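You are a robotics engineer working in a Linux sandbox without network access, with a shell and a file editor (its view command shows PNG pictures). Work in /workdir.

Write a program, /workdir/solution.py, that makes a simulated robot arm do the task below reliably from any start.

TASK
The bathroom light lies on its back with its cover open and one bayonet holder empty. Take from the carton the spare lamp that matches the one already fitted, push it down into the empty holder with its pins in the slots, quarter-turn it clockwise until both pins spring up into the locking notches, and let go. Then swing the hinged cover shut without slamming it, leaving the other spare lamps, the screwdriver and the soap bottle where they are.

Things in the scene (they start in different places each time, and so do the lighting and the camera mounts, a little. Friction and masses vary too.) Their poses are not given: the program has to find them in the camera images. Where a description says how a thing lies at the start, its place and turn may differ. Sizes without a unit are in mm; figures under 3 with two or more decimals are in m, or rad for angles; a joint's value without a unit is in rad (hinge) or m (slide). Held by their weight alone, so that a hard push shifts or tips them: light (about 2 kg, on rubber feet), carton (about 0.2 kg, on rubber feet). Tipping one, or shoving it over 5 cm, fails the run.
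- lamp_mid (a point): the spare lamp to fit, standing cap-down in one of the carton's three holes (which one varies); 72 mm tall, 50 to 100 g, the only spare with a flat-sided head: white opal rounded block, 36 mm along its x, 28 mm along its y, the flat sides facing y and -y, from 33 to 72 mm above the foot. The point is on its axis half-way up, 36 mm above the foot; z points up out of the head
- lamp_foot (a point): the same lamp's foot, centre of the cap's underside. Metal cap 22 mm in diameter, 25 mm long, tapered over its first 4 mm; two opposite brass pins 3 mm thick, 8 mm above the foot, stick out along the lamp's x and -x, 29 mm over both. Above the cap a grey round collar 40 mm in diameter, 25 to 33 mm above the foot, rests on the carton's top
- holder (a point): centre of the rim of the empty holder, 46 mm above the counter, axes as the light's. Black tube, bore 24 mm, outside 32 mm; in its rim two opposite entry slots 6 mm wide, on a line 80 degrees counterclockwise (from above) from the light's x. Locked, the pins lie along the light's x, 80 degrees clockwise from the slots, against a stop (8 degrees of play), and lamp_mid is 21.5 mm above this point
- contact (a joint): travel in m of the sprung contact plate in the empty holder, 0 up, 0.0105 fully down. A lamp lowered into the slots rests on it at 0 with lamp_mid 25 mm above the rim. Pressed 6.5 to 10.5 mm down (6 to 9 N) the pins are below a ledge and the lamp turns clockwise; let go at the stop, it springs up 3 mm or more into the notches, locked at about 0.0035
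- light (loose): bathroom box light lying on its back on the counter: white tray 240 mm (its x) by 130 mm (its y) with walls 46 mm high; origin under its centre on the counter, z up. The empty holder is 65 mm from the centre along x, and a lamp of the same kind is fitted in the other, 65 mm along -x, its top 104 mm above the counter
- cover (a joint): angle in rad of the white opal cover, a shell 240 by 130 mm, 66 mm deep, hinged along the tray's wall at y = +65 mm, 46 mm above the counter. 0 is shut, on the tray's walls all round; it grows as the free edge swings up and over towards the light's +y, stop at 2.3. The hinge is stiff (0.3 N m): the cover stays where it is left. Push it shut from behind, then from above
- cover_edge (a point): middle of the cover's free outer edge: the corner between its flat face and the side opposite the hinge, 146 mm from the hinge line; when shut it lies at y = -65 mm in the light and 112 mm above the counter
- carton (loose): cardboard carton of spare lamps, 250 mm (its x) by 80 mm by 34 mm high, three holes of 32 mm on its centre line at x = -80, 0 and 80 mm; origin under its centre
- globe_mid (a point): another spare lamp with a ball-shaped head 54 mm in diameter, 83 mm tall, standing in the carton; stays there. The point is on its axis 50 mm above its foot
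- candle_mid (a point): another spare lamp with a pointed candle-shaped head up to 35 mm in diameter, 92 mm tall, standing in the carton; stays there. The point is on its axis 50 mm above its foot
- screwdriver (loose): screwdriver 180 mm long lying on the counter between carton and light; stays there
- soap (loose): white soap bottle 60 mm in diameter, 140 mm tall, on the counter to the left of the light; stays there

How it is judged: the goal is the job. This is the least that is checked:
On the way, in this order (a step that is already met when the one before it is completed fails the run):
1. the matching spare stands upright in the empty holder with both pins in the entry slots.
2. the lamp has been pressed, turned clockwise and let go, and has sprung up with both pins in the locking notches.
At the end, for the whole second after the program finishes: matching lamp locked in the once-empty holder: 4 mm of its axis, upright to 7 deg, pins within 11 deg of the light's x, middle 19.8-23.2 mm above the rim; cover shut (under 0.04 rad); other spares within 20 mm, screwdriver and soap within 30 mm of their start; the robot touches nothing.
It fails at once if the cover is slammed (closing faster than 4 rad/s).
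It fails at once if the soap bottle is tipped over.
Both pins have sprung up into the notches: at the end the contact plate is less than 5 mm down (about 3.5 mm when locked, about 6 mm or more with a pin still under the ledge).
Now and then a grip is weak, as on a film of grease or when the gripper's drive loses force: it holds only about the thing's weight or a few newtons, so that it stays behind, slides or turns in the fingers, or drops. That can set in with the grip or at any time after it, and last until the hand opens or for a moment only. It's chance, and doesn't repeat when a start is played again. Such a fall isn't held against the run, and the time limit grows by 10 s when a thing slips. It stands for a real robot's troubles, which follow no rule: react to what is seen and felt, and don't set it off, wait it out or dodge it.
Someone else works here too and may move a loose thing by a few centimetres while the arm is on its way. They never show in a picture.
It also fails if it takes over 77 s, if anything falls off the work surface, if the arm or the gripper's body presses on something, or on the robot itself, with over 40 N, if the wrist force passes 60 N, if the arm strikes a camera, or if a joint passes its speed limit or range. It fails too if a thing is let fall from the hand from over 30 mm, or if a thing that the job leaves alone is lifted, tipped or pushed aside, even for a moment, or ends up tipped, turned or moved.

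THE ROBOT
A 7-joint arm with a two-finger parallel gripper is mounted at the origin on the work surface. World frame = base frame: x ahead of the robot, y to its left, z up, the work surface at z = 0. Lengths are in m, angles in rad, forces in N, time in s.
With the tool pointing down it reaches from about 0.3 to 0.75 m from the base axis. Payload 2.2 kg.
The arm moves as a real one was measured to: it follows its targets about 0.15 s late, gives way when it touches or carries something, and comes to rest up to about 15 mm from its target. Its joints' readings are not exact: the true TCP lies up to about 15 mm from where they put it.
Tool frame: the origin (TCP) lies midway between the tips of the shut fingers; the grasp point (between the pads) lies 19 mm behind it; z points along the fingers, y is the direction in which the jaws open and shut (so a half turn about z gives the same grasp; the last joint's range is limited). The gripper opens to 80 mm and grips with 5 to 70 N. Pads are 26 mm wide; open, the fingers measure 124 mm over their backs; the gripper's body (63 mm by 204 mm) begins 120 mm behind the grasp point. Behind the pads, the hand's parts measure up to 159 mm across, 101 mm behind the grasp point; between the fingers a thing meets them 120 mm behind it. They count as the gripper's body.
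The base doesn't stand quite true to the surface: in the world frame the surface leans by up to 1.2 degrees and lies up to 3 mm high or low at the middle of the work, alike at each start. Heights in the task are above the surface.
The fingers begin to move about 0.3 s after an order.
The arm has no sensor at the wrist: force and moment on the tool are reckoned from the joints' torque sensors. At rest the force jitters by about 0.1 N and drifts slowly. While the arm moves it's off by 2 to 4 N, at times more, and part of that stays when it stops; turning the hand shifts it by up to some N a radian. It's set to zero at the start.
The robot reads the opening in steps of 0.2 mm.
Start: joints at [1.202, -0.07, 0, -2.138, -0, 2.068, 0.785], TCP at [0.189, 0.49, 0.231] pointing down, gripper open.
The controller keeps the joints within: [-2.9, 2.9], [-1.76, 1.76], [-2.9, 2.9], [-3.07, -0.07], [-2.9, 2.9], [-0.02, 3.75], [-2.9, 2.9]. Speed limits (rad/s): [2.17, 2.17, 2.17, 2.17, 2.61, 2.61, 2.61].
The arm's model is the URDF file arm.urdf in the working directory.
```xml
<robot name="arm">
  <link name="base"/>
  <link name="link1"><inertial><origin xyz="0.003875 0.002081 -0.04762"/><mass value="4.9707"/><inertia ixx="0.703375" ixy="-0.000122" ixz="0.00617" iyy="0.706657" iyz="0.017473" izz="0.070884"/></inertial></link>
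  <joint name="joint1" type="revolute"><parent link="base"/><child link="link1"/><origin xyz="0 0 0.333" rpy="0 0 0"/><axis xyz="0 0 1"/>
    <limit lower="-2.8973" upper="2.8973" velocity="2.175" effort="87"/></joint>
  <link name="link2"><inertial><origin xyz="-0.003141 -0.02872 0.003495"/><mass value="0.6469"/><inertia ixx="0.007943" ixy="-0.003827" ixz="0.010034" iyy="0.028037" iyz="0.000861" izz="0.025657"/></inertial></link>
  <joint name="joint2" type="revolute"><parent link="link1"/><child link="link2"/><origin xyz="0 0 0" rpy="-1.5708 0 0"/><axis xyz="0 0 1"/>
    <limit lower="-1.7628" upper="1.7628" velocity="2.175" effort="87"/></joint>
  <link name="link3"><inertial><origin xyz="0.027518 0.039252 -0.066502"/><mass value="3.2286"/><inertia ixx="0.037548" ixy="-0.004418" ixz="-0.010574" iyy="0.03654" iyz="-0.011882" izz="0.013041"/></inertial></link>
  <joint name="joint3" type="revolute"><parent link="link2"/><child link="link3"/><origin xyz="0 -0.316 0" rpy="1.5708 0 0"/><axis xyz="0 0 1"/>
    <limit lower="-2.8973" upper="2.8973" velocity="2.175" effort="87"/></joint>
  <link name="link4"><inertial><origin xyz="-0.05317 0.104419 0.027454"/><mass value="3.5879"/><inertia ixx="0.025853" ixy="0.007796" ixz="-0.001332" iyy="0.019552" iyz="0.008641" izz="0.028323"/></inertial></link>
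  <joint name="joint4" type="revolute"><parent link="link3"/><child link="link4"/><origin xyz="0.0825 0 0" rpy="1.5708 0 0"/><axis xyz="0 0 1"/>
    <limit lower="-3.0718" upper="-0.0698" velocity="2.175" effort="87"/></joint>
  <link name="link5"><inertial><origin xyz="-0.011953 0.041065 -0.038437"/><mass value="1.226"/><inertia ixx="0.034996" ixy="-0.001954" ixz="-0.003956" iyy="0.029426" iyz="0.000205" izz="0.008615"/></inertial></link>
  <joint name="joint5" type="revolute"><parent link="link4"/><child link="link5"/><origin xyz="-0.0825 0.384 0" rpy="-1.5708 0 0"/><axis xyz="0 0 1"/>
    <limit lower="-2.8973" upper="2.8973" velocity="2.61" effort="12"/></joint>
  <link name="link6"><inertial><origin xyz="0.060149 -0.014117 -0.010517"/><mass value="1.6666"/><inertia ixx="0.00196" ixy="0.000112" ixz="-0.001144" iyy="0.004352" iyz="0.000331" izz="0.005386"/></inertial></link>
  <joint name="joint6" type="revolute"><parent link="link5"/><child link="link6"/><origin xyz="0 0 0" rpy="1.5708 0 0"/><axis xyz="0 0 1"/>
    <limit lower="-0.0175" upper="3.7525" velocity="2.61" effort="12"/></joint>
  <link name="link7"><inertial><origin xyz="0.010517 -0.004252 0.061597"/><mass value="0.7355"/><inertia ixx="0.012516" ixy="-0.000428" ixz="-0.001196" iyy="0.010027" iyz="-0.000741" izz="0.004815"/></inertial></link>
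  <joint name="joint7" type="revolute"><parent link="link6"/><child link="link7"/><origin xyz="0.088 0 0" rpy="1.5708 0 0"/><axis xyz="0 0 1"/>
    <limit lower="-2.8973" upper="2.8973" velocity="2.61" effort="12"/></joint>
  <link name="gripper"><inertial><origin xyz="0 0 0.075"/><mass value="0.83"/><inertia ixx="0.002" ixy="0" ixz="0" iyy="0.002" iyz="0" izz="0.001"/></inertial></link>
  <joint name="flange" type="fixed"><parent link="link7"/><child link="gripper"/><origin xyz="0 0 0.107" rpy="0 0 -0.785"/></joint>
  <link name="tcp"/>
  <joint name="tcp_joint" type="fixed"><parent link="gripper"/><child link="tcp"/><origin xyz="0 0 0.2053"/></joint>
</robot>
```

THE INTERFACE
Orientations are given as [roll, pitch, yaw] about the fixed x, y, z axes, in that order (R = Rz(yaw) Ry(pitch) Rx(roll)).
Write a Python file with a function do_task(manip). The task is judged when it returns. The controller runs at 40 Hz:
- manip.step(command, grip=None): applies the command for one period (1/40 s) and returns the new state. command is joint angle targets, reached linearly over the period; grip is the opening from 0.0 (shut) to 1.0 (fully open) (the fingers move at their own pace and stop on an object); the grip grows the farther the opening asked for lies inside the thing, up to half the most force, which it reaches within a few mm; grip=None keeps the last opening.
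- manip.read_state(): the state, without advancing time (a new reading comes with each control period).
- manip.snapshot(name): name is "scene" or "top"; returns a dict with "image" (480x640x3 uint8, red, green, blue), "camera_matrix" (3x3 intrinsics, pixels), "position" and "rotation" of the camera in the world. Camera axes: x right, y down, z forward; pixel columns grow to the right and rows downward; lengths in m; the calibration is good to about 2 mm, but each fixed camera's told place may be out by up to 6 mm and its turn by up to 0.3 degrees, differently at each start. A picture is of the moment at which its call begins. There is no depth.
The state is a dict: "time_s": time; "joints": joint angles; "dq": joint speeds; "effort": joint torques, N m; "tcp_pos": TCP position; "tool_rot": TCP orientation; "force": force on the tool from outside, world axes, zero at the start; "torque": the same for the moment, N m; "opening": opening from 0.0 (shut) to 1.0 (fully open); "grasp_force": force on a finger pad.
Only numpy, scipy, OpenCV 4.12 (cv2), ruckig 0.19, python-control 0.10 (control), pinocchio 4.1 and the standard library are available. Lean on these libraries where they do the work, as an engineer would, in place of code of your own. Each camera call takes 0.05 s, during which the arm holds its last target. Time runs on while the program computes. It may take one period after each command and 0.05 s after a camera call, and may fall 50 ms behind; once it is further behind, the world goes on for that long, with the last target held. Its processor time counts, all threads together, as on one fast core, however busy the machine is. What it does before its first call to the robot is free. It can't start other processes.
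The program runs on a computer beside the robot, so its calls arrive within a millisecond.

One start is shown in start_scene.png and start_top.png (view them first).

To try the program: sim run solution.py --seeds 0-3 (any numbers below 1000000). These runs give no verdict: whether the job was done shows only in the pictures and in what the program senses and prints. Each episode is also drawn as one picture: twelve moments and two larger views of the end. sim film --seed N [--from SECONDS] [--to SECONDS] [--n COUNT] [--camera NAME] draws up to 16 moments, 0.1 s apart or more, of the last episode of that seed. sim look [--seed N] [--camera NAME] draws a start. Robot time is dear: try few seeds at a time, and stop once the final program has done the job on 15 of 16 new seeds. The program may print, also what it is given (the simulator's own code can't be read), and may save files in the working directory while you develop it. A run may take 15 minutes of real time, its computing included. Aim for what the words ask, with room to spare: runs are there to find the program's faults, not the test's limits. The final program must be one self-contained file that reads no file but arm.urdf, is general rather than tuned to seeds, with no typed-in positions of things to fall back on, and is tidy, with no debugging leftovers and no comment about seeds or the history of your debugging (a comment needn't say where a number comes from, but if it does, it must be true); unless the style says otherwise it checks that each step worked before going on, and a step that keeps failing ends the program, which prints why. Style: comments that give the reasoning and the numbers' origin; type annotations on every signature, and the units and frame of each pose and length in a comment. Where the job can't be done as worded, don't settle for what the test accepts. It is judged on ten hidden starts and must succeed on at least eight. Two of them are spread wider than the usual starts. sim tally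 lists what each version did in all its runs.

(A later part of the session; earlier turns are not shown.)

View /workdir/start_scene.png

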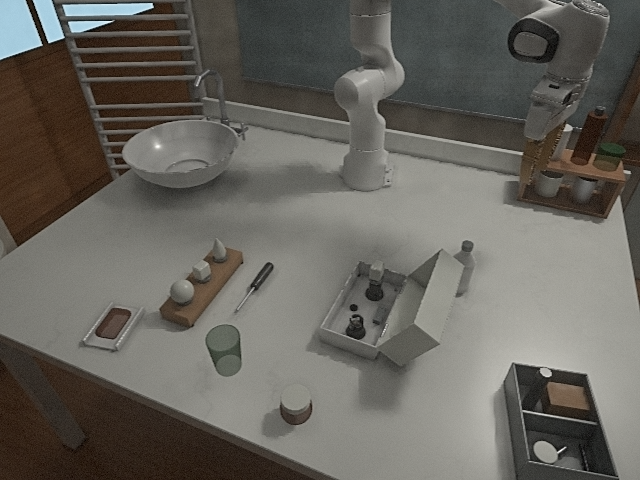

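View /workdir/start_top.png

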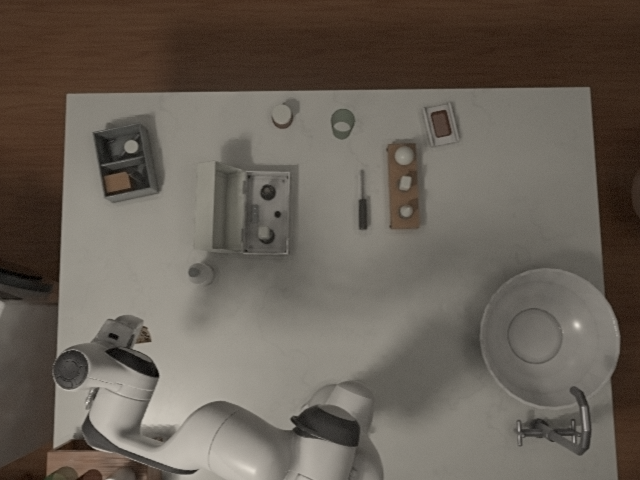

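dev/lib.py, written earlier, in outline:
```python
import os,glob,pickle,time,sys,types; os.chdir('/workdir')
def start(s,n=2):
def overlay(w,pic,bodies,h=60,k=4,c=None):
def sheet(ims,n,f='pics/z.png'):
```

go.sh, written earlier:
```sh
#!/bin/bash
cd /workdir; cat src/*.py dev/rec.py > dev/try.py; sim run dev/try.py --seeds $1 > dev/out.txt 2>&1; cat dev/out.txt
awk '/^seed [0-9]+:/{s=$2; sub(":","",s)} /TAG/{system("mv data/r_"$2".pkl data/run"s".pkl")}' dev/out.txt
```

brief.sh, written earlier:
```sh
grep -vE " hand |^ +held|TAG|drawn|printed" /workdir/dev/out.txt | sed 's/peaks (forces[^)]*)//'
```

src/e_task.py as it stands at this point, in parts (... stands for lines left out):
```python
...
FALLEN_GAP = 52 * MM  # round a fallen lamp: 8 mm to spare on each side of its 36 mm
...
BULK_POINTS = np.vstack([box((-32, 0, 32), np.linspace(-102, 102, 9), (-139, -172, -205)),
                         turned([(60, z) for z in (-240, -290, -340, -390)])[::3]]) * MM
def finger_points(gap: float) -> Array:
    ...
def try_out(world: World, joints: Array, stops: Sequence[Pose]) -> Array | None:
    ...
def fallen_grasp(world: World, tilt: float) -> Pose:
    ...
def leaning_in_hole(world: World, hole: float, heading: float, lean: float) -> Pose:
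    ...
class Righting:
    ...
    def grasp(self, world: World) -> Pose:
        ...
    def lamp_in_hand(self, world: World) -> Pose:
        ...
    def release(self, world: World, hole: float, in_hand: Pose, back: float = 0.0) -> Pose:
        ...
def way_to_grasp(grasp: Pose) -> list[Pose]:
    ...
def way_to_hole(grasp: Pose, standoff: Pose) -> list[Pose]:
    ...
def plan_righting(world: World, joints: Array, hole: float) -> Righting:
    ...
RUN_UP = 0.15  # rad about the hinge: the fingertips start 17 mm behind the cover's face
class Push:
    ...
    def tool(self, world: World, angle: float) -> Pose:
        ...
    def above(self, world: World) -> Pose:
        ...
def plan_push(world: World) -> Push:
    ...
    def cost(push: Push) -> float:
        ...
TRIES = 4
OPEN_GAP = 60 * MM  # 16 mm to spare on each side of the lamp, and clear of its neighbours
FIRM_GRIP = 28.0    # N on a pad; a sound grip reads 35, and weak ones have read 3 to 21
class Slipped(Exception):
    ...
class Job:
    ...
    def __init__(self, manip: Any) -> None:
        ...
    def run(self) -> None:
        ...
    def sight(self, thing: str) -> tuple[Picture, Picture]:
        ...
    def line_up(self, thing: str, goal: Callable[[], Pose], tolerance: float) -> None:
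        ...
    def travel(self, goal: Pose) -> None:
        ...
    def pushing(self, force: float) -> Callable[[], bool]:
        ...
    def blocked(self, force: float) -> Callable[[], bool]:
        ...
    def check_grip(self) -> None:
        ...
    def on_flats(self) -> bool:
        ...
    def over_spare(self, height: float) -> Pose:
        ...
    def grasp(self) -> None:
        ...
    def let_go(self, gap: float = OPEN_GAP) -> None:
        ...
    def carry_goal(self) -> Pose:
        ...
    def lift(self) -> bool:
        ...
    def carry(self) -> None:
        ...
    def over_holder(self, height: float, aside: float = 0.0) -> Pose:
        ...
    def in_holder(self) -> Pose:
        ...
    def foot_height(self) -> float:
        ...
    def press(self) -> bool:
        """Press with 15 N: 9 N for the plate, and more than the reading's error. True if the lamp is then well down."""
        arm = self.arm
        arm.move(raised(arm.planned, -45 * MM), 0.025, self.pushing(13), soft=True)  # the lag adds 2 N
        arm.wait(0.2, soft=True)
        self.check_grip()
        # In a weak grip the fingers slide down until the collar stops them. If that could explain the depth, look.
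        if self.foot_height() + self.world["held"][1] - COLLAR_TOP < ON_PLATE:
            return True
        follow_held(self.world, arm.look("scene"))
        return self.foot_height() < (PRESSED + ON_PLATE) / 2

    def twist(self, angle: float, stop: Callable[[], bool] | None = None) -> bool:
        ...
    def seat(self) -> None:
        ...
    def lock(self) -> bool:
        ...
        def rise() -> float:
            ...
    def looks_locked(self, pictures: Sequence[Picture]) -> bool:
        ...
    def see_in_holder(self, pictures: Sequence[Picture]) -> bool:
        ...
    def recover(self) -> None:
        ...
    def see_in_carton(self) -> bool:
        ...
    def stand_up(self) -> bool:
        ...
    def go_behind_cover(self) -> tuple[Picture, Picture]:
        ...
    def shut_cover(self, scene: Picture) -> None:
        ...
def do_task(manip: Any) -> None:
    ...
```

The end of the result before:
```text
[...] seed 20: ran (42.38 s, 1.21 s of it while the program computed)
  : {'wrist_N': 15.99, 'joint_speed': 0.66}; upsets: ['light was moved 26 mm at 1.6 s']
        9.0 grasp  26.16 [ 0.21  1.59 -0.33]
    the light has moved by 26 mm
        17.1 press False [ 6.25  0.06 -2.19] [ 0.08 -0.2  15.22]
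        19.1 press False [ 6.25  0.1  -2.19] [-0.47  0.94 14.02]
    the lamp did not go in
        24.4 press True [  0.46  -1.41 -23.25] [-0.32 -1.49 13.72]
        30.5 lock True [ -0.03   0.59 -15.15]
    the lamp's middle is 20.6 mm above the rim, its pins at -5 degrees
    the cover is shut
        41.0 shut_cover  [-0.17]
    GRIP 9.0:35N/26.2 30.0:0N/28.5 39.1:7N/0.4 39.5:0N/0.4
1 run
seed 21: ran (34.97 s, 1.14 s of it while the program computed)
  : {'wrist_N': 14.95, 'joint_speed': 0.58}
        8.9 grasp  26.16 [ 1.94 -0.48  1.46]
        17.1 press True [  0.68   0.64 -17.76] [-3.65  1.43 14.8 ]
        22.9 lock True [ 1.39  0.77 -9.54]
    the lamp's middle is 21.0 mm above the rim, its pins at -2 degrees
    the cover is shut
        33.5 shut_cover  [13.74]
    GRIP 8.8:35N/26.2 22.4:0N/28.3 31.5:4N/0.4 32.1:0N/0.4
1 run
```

```bash
cd /workdir; dev/go.sh 21 >/dev/null; sh dev/brief.sh; cat > dev/t17.py <<'E'
from lib import *
s=sys.argv[1]; st,P=run(s); ims=[]
for i,(p,w) in enumerate(P[:-2]):
    if p.camera=='scene' and i>0:
        w2=P[i+2][1]; print(round(p.t,1),w2['joints']*1e3,w2['surface']*[1e3,57,57],w2['held']*1e3,(forward(p.joints+w2['joints']).translation-forward(p.joints+w['joints']).translation)*1e3,np.array([w2.agreement([p],['left','right']),w2.agreement([P[i+1][0]],['wrist'])]))
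        if len(ims)<8: ims+=[overlay(w2,p,['left','right']+(['held'] if 'held' in w.bodies else ['spare']),h=40,k=5),overlay(w2,P[i+1][0],['wrist'],h=40,k=5)]
sheet(ims,4)
E
python3 dev/t17.py 21
```

View /workdir/pics/z.png

```text
seed 21: ran (35.14 s, 1.09 s of it while the program computed)
  : {'wrist_N': 12.21, 'joint_speed': 0.58}
        8.8 grasp  26.16 [ 1.53 -0.13  1.81]
        17.1 press True [ -0.23  -0.03 -21.67] [-1.96  1.52 14.39]
        23.2 lock True [  0.22   0.87 -13.5 ]
    the lamp's middle is 21.4 mm above the rim, its pins at -2 degrees
    the cover is shut
        33.7 shut_cover  [13.79]
    GRIP 8.8:35N/26.2 22.7:0N/28.5 31.8:5N/0.4 32.3:0N/0.4
1 run
4.3 [  0.87   2.99   1.36  -1.7   23.85 -13.07  11.07] [0.05 0.44 0.67] [0. 0. 0.] [ 0.59 -1.28  2.39] [0.6  0.91]
6.1 [  0.36   3.66   1.58  -1.59  24.87 -12.85  11.43] [0.13 0.41 0.65] [ 0.19 38.86  0.  ] [-0.02  0.02 -0.34] [0.52 0.95]
12.1 [ -0.44   1.98   1.88   1.2   29.08 -16.34  11.62] [-0.62  0.38  0.4 ] [ 0.19 38.86  0.  ] [0.39 0.67 2.09] [0.65 0.89]
13.8 [ -0.59   2.48   2.2    1.5   29.41 -16.51  11.78] [-0.7   0.39  0.4 ] [ 0.19 38.86  0.  ] [-0.03  0.18 -0.21] [0.45 0.93]
26.4 [ -1.22   3.58   3.3    1.62  28.61 -16.18  12.05] [-0.9   0.39  0.43] [ 0.19 38.86  0.  ] [-0.02  0.16 -0.62] [0.68 0.87]
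```

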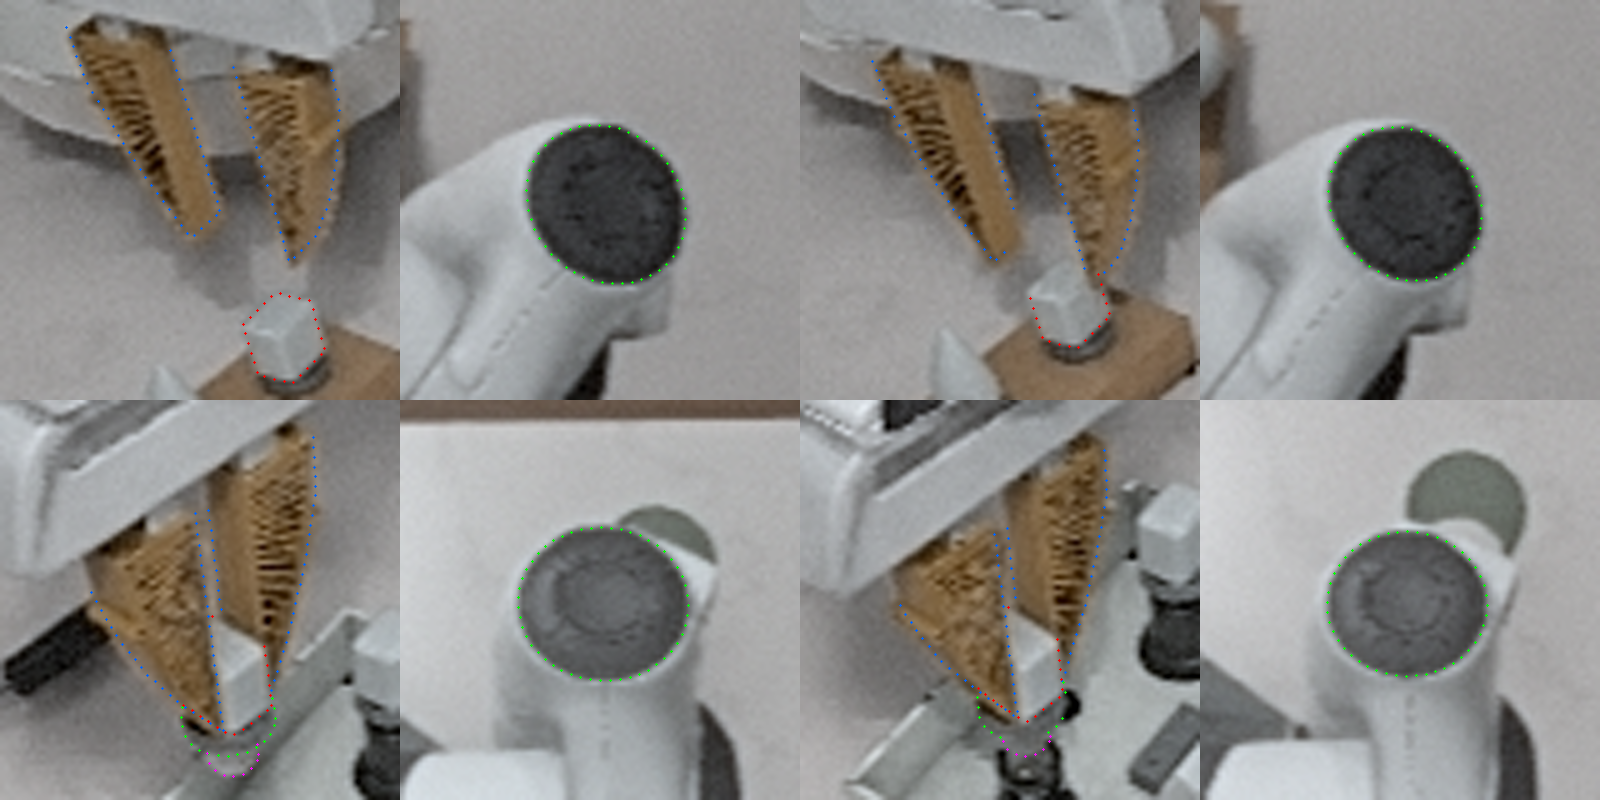

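```bash
cd /workdir; sed -i 's/return self.foot_height() < (PRESSED + ON_PLATE) \/ 2/return self.foot_height() < (PRESSED + ON_PINS) \/ 2/' src/e_task.py
cat > dev/t18.py <<'E'
from lib import *
ims=[]
for s in (5,13,14,15,16,17,18,19,21):
    _,P=run(s); a=P[0][0]; b,w=P[-1]; o=[]
    for n,bod in (('carton',['carton']),):
        r=[]
        for p in (a,b):
            sv=w.save(); w.loosen(n,[.01,.01,.05]); w.fit([p],bod,3); r.append(w[n].copy()); w.restore(sv)
        o.append((r[1]-r[0])*[1e3,1e3,57.3])
    print(s,o); ims.append(cv2.resize(np.clip(128+(b.image-a.image)[170:400,90:520]*250,0,255).astype(np.uint8),None,fx=1.4,fy=1.4))
sheet(ims,3)
E
python3 dev/t18.py; cat src/*.py > solution.py; awk 'length>120{print FILENAME": "FNR": "length}' solution.py; python3 -m pyflakes solution.py 2>&1 | head; wc solution.py; sed -n '175,560p' solution.py
```

View /workdir/pics/z.png

```text
5 [array([-0.9 ,  0.14,  0.55])]
13 [array([0.13, 0.46, 0.16])]
14 [array([ 0.  ,  0.07, -0.04])]
15 [array([ 0.02,  0.2 , -0.03])]
16 [array([-0.14,  0.03,  0.03])]
17 [array([ 0.08,  0.18, -0.16])]
18 [array([ 0.12,  0.03, -0.06])]
19 [array([ 0.12, -0.02,  0.15])]
21 [array([0.08, 0.  , 0.05])]
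solution.py: 157: 121
solution.py: 208: 121
solution.py: 429: 121
solution.py: 762: 123
solution.py: 799: 122
solution.py: 817: 121
solution.py: 823: 121
 1464 10035 78342 solution.py
SPARE_FOOT = 9 * MM                  # above the counter: the collar, 25 mm up the lamp, rests on the carton
HINGE = np.array([0, 65, 46]) * MM   # in the light's frame
HOLDER = np.array([65, 0, 46]) * MM  # centre of the empty holder's rim, in the light's frame
COLLAR_TOP = 33 * MM                 # above the lamp's foot
GRIP_HEIGHT = 39 * MM                # of the fingertips above the foot: on the flats, and clear of the collar
# Heights of the lamp's foot above the holder's rim: pins resting on the rim, lamp resting on the contact plate,
# locked, and pressed fully down.
ON_PINS, ON_PLATE, LOCKED, PRESSED = -6.5 * MM, -11 * MM, -14.5 * MM, -21.5 * MM
SLOT_TURN, STOP_TURN = 80 * DEG, -8 * DEG  # of the pins, counterclockwise from the light's x


def lying(half_width: float, roll: float) -> Pose:
    """The foot of a lamp that rests on its collar and on the top edge of a side a half width (m) from its axis,
    in a frame on the floor under the collar's upper edge whose x points to the head. Roll (rad) picks that side."""
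    dip = np.arctan2(20 * MM - half_width, 39 * MM)
    return pose(turn=(np.pi / 2 + dip) * Y) * pose((-20 * MM, 0, -COLLAR_TOP), roll * Z)


FLAT_SIDE_DOWN, NARROW_SIDE_DOWN = lying(14 * MM, np.pi / 2), lying(18 * MM, 0)


# ---------------------------------------------------------------------------------------------- pictures

class Picture:
    """One camera's view, with the arm's readings at that moment."""

    def __init__(self, camera: str, shots: Sequence[dict], state: dict) -> None:
        self.camera = camera
        self.matrix = np.asarray(shots[0]["camera_matrix"])
        self.told = Pose(pin.rpy.rpyToMatrix(np.asarray(shots[0]["rotation"])), np.asarray(shots[0]["position"]))
        self.joints = np.asarray(state["joints"])
        self.gap = state["opening"] * FULL_GAP
        image = sum(shot["image"].astype(np.float32) for shot in shots)
        # The grey counter fills most of the middle of both views: scaling it to 1 removes the lighting's level and tint.
        self.image = cv2.transform(image, np.diag(1 / np.median(image[140:340:4, 160:480:4], axis=(0, 1))))
        self._layers: dict[str, Array] = {}

    def layer(self, tone: str) -> Array:
        """The tone's gradient along the columns and rows, in counter brightnesses per px."""
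        if tone not in self._layers:
            mix = cv2.GaussianBlur(cv2.transform(self.image, np.array([MIXES[tone]])), (3, 3), 0.6)
            self._layers[tone] = cv2.merge([cv2.Scharr(mix, -1, *order, scale=1 / 32) for order in ((1, 0), (0, 1))])
        return self._layers[tone]

    def project(self, points: Array) -> Array:
        """Pixels of points (m) in the camera's frame."""
        return (points @ self.matrix.T)[:, :2] / points[:, 2:]

    def contrast(self, tone: str, pixels: Array, normals: Array) -> Array:
        """The tone's rise (per px) against n outward normals, at n by m pixels."""
        gradient = cv2.remap(self.layer(tone), pixels.astype(np.float32), None, cv2.INTER_LINEAR)
        rise = -(gradient[..., 0] * normals[:, :1] + gradient[..., 1] * normals[:, 1:])
        return np.abs(rise) if tone in (PALE, EITHER) else rise


@dataclass
class Outline:
    """Visible points on the silhouettes of one body's solids of one tone."""
    picture: Picture
    body: str
    tone: str
    points: Array   # m, in the body's frame
    normals: Array  # outward unit vectors in the image


def silhouette(picture: Picture, solid: Solid, view: Pose) -> tuple[Array, Array]:
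    """Points (m, body frame) every 2 px round a solid, and their normals; view is the body in the camera's frame."""
    pixels = picture.project(apply(view, solid.corners))
    loop = cv2.convexHull(pixels.astype(np.float32), returnPoints=False)[:, 0]
    loop = np.append(loop, loop[0])
    sides = np.diff(pixels[loop], axis=0)
    lengths = np.linalg.norm(sides, axis=1)
    ends = np.cumsum(lengths)
    along = np.arange(1.0, ends[-1], 2.0)
    side = np.searchsorted(ends, along)
    share = ((ends[side] - along) / lengths[side])[:, None]
    points = share * solid.corners[loop[side]] + (1 - share) * solid.corners[loop[side + 1]]
    return points, sides[side, ::-1] * (1, -1) / lengths[side, None]


def entry(solid: Solid, view: Pose, rays: Array) -> Array:
    """Distance (m) at which unit rays from the camera, in its frame, meet a solid; infinite for a miss."""
    centre = view.act(solid.centre)
    near = (rays @ centre) ** 2 > centre @ centre - solid.radius ** 2
    distance = np.full(len(rays), np.inf)
    if near.any():
        normals = solid.planes[:, :3] @ view.rotation.T
        rate = rays[near] @ normals.T + 1e-12
        crossing = (normals @ view.translation - solid.planes[:, 3]) / rate
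        first = np.where(rate < 0, crossing, -np.inf).max(axis=1)
        distance[near] = np.where(first < np.where(rate > 0, crossing, np.inf).min(axis=1), first, np.inf)
    return distance


# ---------------------------------------------------------------------------------------------- the estimate

# What World estimates, with the standard deviation (m, rad) before any picture: somewhat over half of the stated
# bounds for the cameras and the surface, and loose for the things, which get a first guess from a search.
UNKNOWNS = {
    "scene": [3.5 * MM] * 3 + [0.17 * DEG] * 3,     # the camera's shift and turn from its told pose, world axes
    "top": [3.5 * MM] * 3 + [0.17 * DEG] * 3,
    "joints": [0.006] * 7,                          # true angles less the readings
    "surface": [2 * MM, 0.7 * DEG, 0.7 * DEG],      # height at the middle of the work, slopes along x and y
    "light": [20 * MM, 20 * MM, 5 * DEG],           # world x, y, yaw
    "cover": [0.1],                                 # hinge angle
    "carton": [20 * MM, 20 * MM, 5 * DEG],          # world x, y, yaw
    "soap": [20 * MM, 20 * MM],                     # world x, y
    "spare": [3 * MM, 3 * MM, 0.3 * MM, 10 * DEG],  # x, y, z, yaw in the frame of what it rests in
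    "held": [0.7 * MM, 0.7 * MM, DEG],              # see World.in_hand
}
ENDS = np.cumsum([len(spread) for spread in UNKNOWNS.values()])
PART = {name: slice(end - len(spread), end) for (name, spread), end in zip(UNKNOWNS.items(), ENDS)}
# The unknowns that move each body that gets fitted.
DEPENDS = {"light": ("surface", "light"), "cover": ("surface", "light", "cover"), "carton": ("surface", "carton"),
           "spare": ("surface", "carton", "light", "spare"), "fallen": ("surface", "spare"),
           "held": ("joints", "held"), "left": ("joints",), "right": ("joints",), "wrist": ("joints",)}
ON_ARM = {"left", "right", "hand", "wrist", "held"}

JOINT_ERRORS = np.array([1, 6, 2, -3, 25, -13, 11]) * 1e-3  # rad; a first guess, from this filter's earlier results
WORK_MIDDLE = np.array([0.5, 0.0])  # world x, y of the middle of the arm's reach
CLEAR_EDGE = 0.05                   # a step that counts fully as an edge, in counter brightnesses per px


class World:
    """The estimate of where everything is, and of the cameras' and joints' errors."""

    def __init__(self) -> None:
        self.mean = np.zeros(ENDS[-1])
        self.covariance = np.diag(np.concatenate(list(UNKNOWNS.values())) ** 2)
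        self["joints"][:] = JOINT_ERRORS
        self.bodies = ON_ARM - {"held"}    # those whose place is known
        self.holes: dict[str, float] = {}  # x (m) in the carton's frame of the two other spares
        self.spare_in = "carton"           # or "light"
        self.posture = pose()              # of a fallen lamp: its foot's pose from its x, y, z and yaw

    def __getitem__(self, name: str) -> Array:
        return self.mean[PART[name]]

    def save(self) -> tuple[Array, Array]:
        """A copy of the estimate, to go back to."""
        return self.mean.copy(), self.covariance.copy()

    def restore(self, saved: tuple[Array, Array]) -> None:
        """Go back to a saved estimate."""
        self.mean[:], self.covariance[:] = saved

    def reset(self, name: str, value: Sequence[float], spread: Sequence[float] | None = None) -> None:
        """Start one part of the estimate afresh."""
        part = PART[name]
        self.mean[part] = value
        self.covariance[part] = self.covariance[:, part] = 0
        self.covariance[part, part] = np.diag(np.square(UNKNOWNS[name] if spread is None else spread))

    def loosen(self, name: str, spread: Sequence[float]) -> None:
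        """Allow for a change of this size since the last picture."""
        self.covariance[PART[name], PART[name]] += np.diag(np.square(spread))

    def on_surface(self, x: float, y: float, yaw: float = 0.0) -> Pose:
        """World pose of a thing that stands on the counter."""
        height, along_x, along_y = self["surface"]
        z = height + along_x * (x - WORK_MIDDLE[0]) + along_y * (y - WORK_MIDDLE[1])
        return pose((x, y, z), (along_y, -along_x, 0)) * pose(turn=yaw * Z)

    def in_hand(self) -> Pose:
        """The held lamp's foot in the tool's frame. The jaws fix all but a slide along x and z and a swing about y."""
        x, z, swing = self["held"]
        return pose((x, 0, z), swing * Y) * FLIP

    def frame(self, body: str, picture: Picture | None = None) -> Pose:
        """World pose of a body; for those on the arm, at the moment of a picture."""
        if body in ("light", "carton", "soap"):
            return self.on_surface(*self[body])
        if body == "cover":
            return self.frame("light") * pose(HINGE, -self["cover"][0] * X)
        if body == "spare":
            return self.frame(self.spare_in) * pose(self["spare"][:3], self["spare"][3] * Z)
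        if body == "fallen":
            x, y, z, yaw = self["spare"]
            return self.on_surface(x, y, yaw) * pose(z * Z) * self.posture
        if body in self.holes:
            return self.frame("carton") * pose((self.holes[body], 0, SPARE_FOOT))
        link = forward(picture.joints + self["joints"], WRIST if body == "wrist" else TCP)
        if body == "held":
            return link * self.in_hand()
        if body in ("left", "right"):
            return link * pose(turn=np.pi * (body == "right") * Z) * pose(picture.gap / 2 * Y)
        return link

    def camera(self, picture: Picture) -> Pose:
        """Corrected world pose of a picture's camera."""
        error = self[picture.camera]
        return Pose(pin.exp3(error[3:]) @ picture.told.rotation, picture.told.translation + error[:3])

    def view(self, body: str, picture: Picture) -> Pose:
        """A body's pose in the camera's frame."""
        return self.camera(picture).actInv(self.frame(body, picture))

    def pixels(self, outline: Outline) -> Array:
        """Where the estimate puts an outline (px)."""
        return outline.picture.project(apply(self.view(outline.body, outline.picture), outline.points))

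    def back_project(self, picture: Picture, pixels: Array, height: float) -> Array:
        """World x, y of pixels that show points at a height (m)."""
        camera = self.camera(picture)
        rays = np.c_[pixels, np.ones(len(pixels))] @ np.linalg.inv(picture.matrix).T @ camera.rotation.T
        return (camera.translation + rays * (height - camera.translation[2]) / rays[:, 2:])[:, :2]

    def outlines(self, picture: Picture, bodies: Sequence[str], alone: bool = False) -> list[Outline]:
        """The bodies' outlines, less what is hidden or lies against a solid of the same tone.

        With alone, the other bodies are ignored.
        """
        views = {body: self.view(body, picture) for body in (bodies if alone else self.bodies.union(bodies))}
        found = []
        for body in bodies:
            for tone in sorted({solid.tone for solid in SHAPES[body] if solid.tone}):
                parts = [silhouette(picture, solid, views[body]) for solid in SHAPES[body] if solid.tone == tone]
                points, normals = (np.vstack(column) for column in zip(*parts))
                rays = apply(views[body], points)
                rays[:, :2] += 1.5 * normals * rays[:, 2:] / picture.matrix[0, 0]  # just outside: 1.5 px
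                distance = np.linalg.norm(rays, axis=1)
                rays /= distance[:, None]
                pixels = picture.project(rays)
                seen = np.all((pixels > 4) & (pixels < (635, 475)), axis=1)
                for other, view in views.items():
                    for solid in SHAPES[other]:
                        merges = solid.tone == tone and tone in (DARK, WARM)
                        seen &= entry(solid, view, rays) >= (np.inf if merges else distance - 2 * MM)
                if seen.sum() >= 6:
                    found.append(Outline(picture, body, tone, points[seen], normals[seen]))
        return found

    def support(self, outlines: Sequence[Outline], reach: int = 0) -> tuple[float, Array]:
        """The share (0 to 1) of the outlines that lies on edges, at the best shift (px) of up to reach px."""
        shifts = np.mgrid[-reach:reach + 1, -reach:reach + 1].reshape(2, -1).T.astype(np.float32)
        total, count = np.zeros(len(shifts)), 1e-9
        for outline in outlines:
            # White edges are many, but easily mistaken for shadows: in a wide search every fourth will do.
            some = slice(None, None, 4 if outline.tone == EITHER and reach > 3 else 1)
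            pixels = self.pixels(outline)[some, None].astype(np.float32) + shifts
            rise = outline.picture.contrast(outline.tone, pixels, outline.normals[some].astype(np.float32))
            total += np.tanh(rise / (1.5 * CLEAR_EDGE)).sum(axis=0)
            count += len(rise)
        return float(total.max() / count), shifts[total.argmax()]

    def scan(self, pictures: Sequence[Picture], body: str, reach: float, step: float) -> tuple[float, Array]:
        """Slide a body over the counter by up to a reach (m): the best share of it on edges, and that x, y shift."""
        steps = np.arange(-reach, reach + step / 2, step)
        shifts = box(steps, steps, [0])
        slides, scores = shifts @ self.frame(body).rotation, []
        for picture in pictures:
            for outline in self.outlines(picture, [body], alone=True):
                points = apply(self.view(body, picture), (outline.points[:, None] + slides).reshape(-1, 3))
                pixels = picture.project(points).reshape(-1, len(shifts), 2)
                scores.append(np.tanh(picture.contrast(outline.tone, pixels, outline.normals) / CLEAR_EDGE).mean(axis=0))
        total = np.mean(scores, axis=0) if scores else np.zeros(1)
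        return float(total.max()), shifts[total.argmax(), :2]

    def agreement(self, pictures: Sequence[Picture], bodies: Sequence[str]) -> float:
        """The share (0 to 1) of the bodies' outlines with an edge within about half a px: a test for after a fit."""
        shares = [np.zeros(1)]
        for picture in pictures:
            for outline in self.outlines(picture, bodies):
                offsets, strengths = find_edges(outline, self.pixels(outline), 1.5)
                shares.append(strengths * np.exp(-(offsets / 0.7) ** 2))
        return float(np.concatenate(shares).mean())

    def sensitivity(self, outline: Outline) -> Array:
        """How far each point of an outline moves along its normal (px) per unit of each unknown."""
        rows, before = np.zeros((len(outline.points), len(self.mean))), self.pixels(outline)
        for name in (outline.picture.camera, *DEPENDS[outline.body]):
            for i in range(PART[name].start, PART[name].stop):
                self.mean[i] += 1e-5
                rows[:, i] = np.sum((self.pixels(outline) - before) * outline.normals, axis=1) / 1e-5
                self.mean[i] -= 1e-5
        return rows

    def fit(self, pictures: Sequence[Picture], bodies: Sequence[str], reach: int = 0) -> float:
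        """Update the estimate from the bodies' edges (an iterated Kalman step) and return their support.

        With reach > 0 the outlines in each picture are first shifted as a whole by up to that many px.
        """
        prior, information = self.mean.copy(), np.linalg.inv(self.covariance)
        for turn, window in enumerate((3.0, 2.0, 2.0, 1.5, 1.5)):  # px searched to each side of an outline
            if turn in (0, 2):  # what is visible, and the sensitivities, change little after the first steps
                groups = [self.outlines(picture, bodies) for picture in pictures]
                outlines = [outline for group in groups for outline in group]
                rows = [self.sensitivity(outline) for outline in outlines]
            shifts = []
            for group in groups:
                shifts += [self.support(group, reach)[1] if turn == 0 and reach else np.zeros(2)] * len(group)
            normal, pull = information.copy(), information @ (prior - self.mean)
            for outline, row, shift in zip(outlines, rows, shifts):
                pixels = self.pixels(outline)
                offsets, strengths = find_edges(outline, pixels + shift, window)
                noise = 1.2 if outline.tone == EITHER else 0.5  # px
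                weights = strengths / (1 + (offsets / (0.4 * window)) ** 2) / noise ** 2
                # A model's faults are shared by all its points, so they don't average out: give each outline its
                # own small shift (0.15 px) and distortion (0.7 %), and eliminate these.
                spread = np.c_[np.full(len(pixels), 0.15), 0.007 * (pixels - pixels.mean(axis=0))]
                faults = (outline.normals[:, :, None] * spread[:, None]).reshape(len(pixels), 6)
                weighted = weights[:, None] * row
                weighted -= weights[:, None] * faults @ np.linalg.solve(
                    np.eye(6) + faults.T @ (weights[:, None] * faults), faults.T @ weighted)
                normal += row.T @ weighted
                pull += weighted.T @ (offsets + outline.normals @ shift)
            self.mean += np.linalg.solve(normal, pull)
        self.covariance = np.linalg.inv((normal + normal.T) / 2)
        return self.support([outline for outline in outlines if outline.tone != EITHER] or outlines)[0]

    def clearance(self, points: Array) -> Array:
        """For each world point (m), a lower bound on its distance (m) from the counter and the known things on it."""
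        room = apply(self.on_surface(0, 0).inverse(), points)[:, 2]
        for body in self.bodies - ON_ARM - {"spare", "fallen"}:
            local = apply(self.frame(body).inverse(), points)
            for solid in SHAPES[body]:
                near = np.linalg.norm(local - solid.centre, axis=1) < solid.radius + 0.1
                outside = (local[near] @ solid.planes[:, :3].T + solid.planes[:, 3]).max(axis=1)
                room[near] = np.minimum(room[near], outside)
        return room


def find_edges(outline: Outline, pixels: Array, window: float) -> tuple[Array, Array]:
    """Offset (px) along each normal to the strongest edge within the window, and how clear it is (0 to 1)."""
    steps = np.arange(-window - 0.5, window + 0.6, 0.5)
    rise = outline.picture.contrast(outline.tone, pixels[:, None] + steps[:, None] * outline.normals[:, None],
                                    outline.normals)
    best, each = rise[:, 1:-1].argmax(axis=1) + 1, np.arange(len(rise))
    before, peak, after = (rise[each, best + i] for i in (-1, 0, 1))
    is_peak = (peak >= before) & (peak >= after)
    offsets = steps[best] + is_peak * 0.25 * (after - before) / np.maximum(2 * peak - before - after, 1e-6)
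    return offsets, is_peak * np.clip(peak / CLEAR_EDGE, 0, 1) ** 2


# ---------------------------------------------------------------------------------------------- finding things

def within_reach(spot: Array) -> bool:
    """Whether a world x, y lies ahead of the base and within, or just beyond, the arm's reach."""
    return spot[0] > 0.1 and 0.25 < np.hypot(*spot) < 0.85


def blobs(world: World, top: Picture, mask: Array, height: float) -> Iterator[tuple[Array, Array, float]]:
    """For each patch within the arm's reach, taken to lie at a height (m): its bounding rectangle's world centre,
    its long and short side (m) and the heading of the long side."""
    for contour in cv2.findContours(mask.astype(np.uint8), cv2.RETR_LIST, cv2.CHAIN_APPROX_SIMPLE)[0]:
        if cv2.contourArea(contour) > 20:
            centre, sides, angle = cv2.minAreaRect(world.back_project(top, contour[:, 0], height).astype(np.float32))
            if within_reach(np.array(centre)):
                yield np.array(centre), np.sort(sides)[::-1], (angle + 90 * (sides[1] > sides[0])) * DEG


def choose(world: World, name: str, values: Sequence[Sequence[float]], score: Callable[[], float]) -> float:
    """Set one part of the estimate to the value with the highest score, and return that score."""
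    scores = []
    for value in values:
        world[name][:] = value
        scores.append(score())
    world[name][:] = values[int(np.argmax(scores))]
    return max(scores)


def find_cover(world: World, pictures: Sequence[Picture]) -> None:
    """Find the cover's angle, over the hinge's whole range."""
    world.bodies.add("cover")
    world.reset("cover", [0])

    def score() -> float:
        return world.support([line for picture in pictures for line in world.outlines(picture, ["cover"])], 1)[0]

    choose(world, "cover", np.arange(0, 2.35, 0.05)[:, None], score)
    world.fit(pictures, ["cover"])


def find_light(world: World, scene: Picture, top: Picture) -> None:
    """Find the light: from above the empty holder is a dark disc, and the other dark parts must fit round it."""
    grey = cv2.GaussianBlur(top.image.mean(axis=2), (0, 0), 0.8)
    darkness = 1 - grey / cv2.morphologyEx(grey, cv2.MORPH_CLOSE, np.ones((25, 25)))  # blind to broad shadows
    grommet, round_grommet = turned([(3, 8)], 0, -30) * MM, turned([(16, 8)], 0, -30) * MM
    fitted = turned([(20, 7)], -65) * MM

    def dark_parts() -> float:
        view = world.view("light", top)
        spot, ring, floor = (cv2.remap(darkness, top.project(apply(view, part))[None].astype(np.float32), None,
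                                       cv2.INTER_LINEAR).mean() for part in (grommet, fitted, round_grommet))
        return (spot - floor) * ring
```

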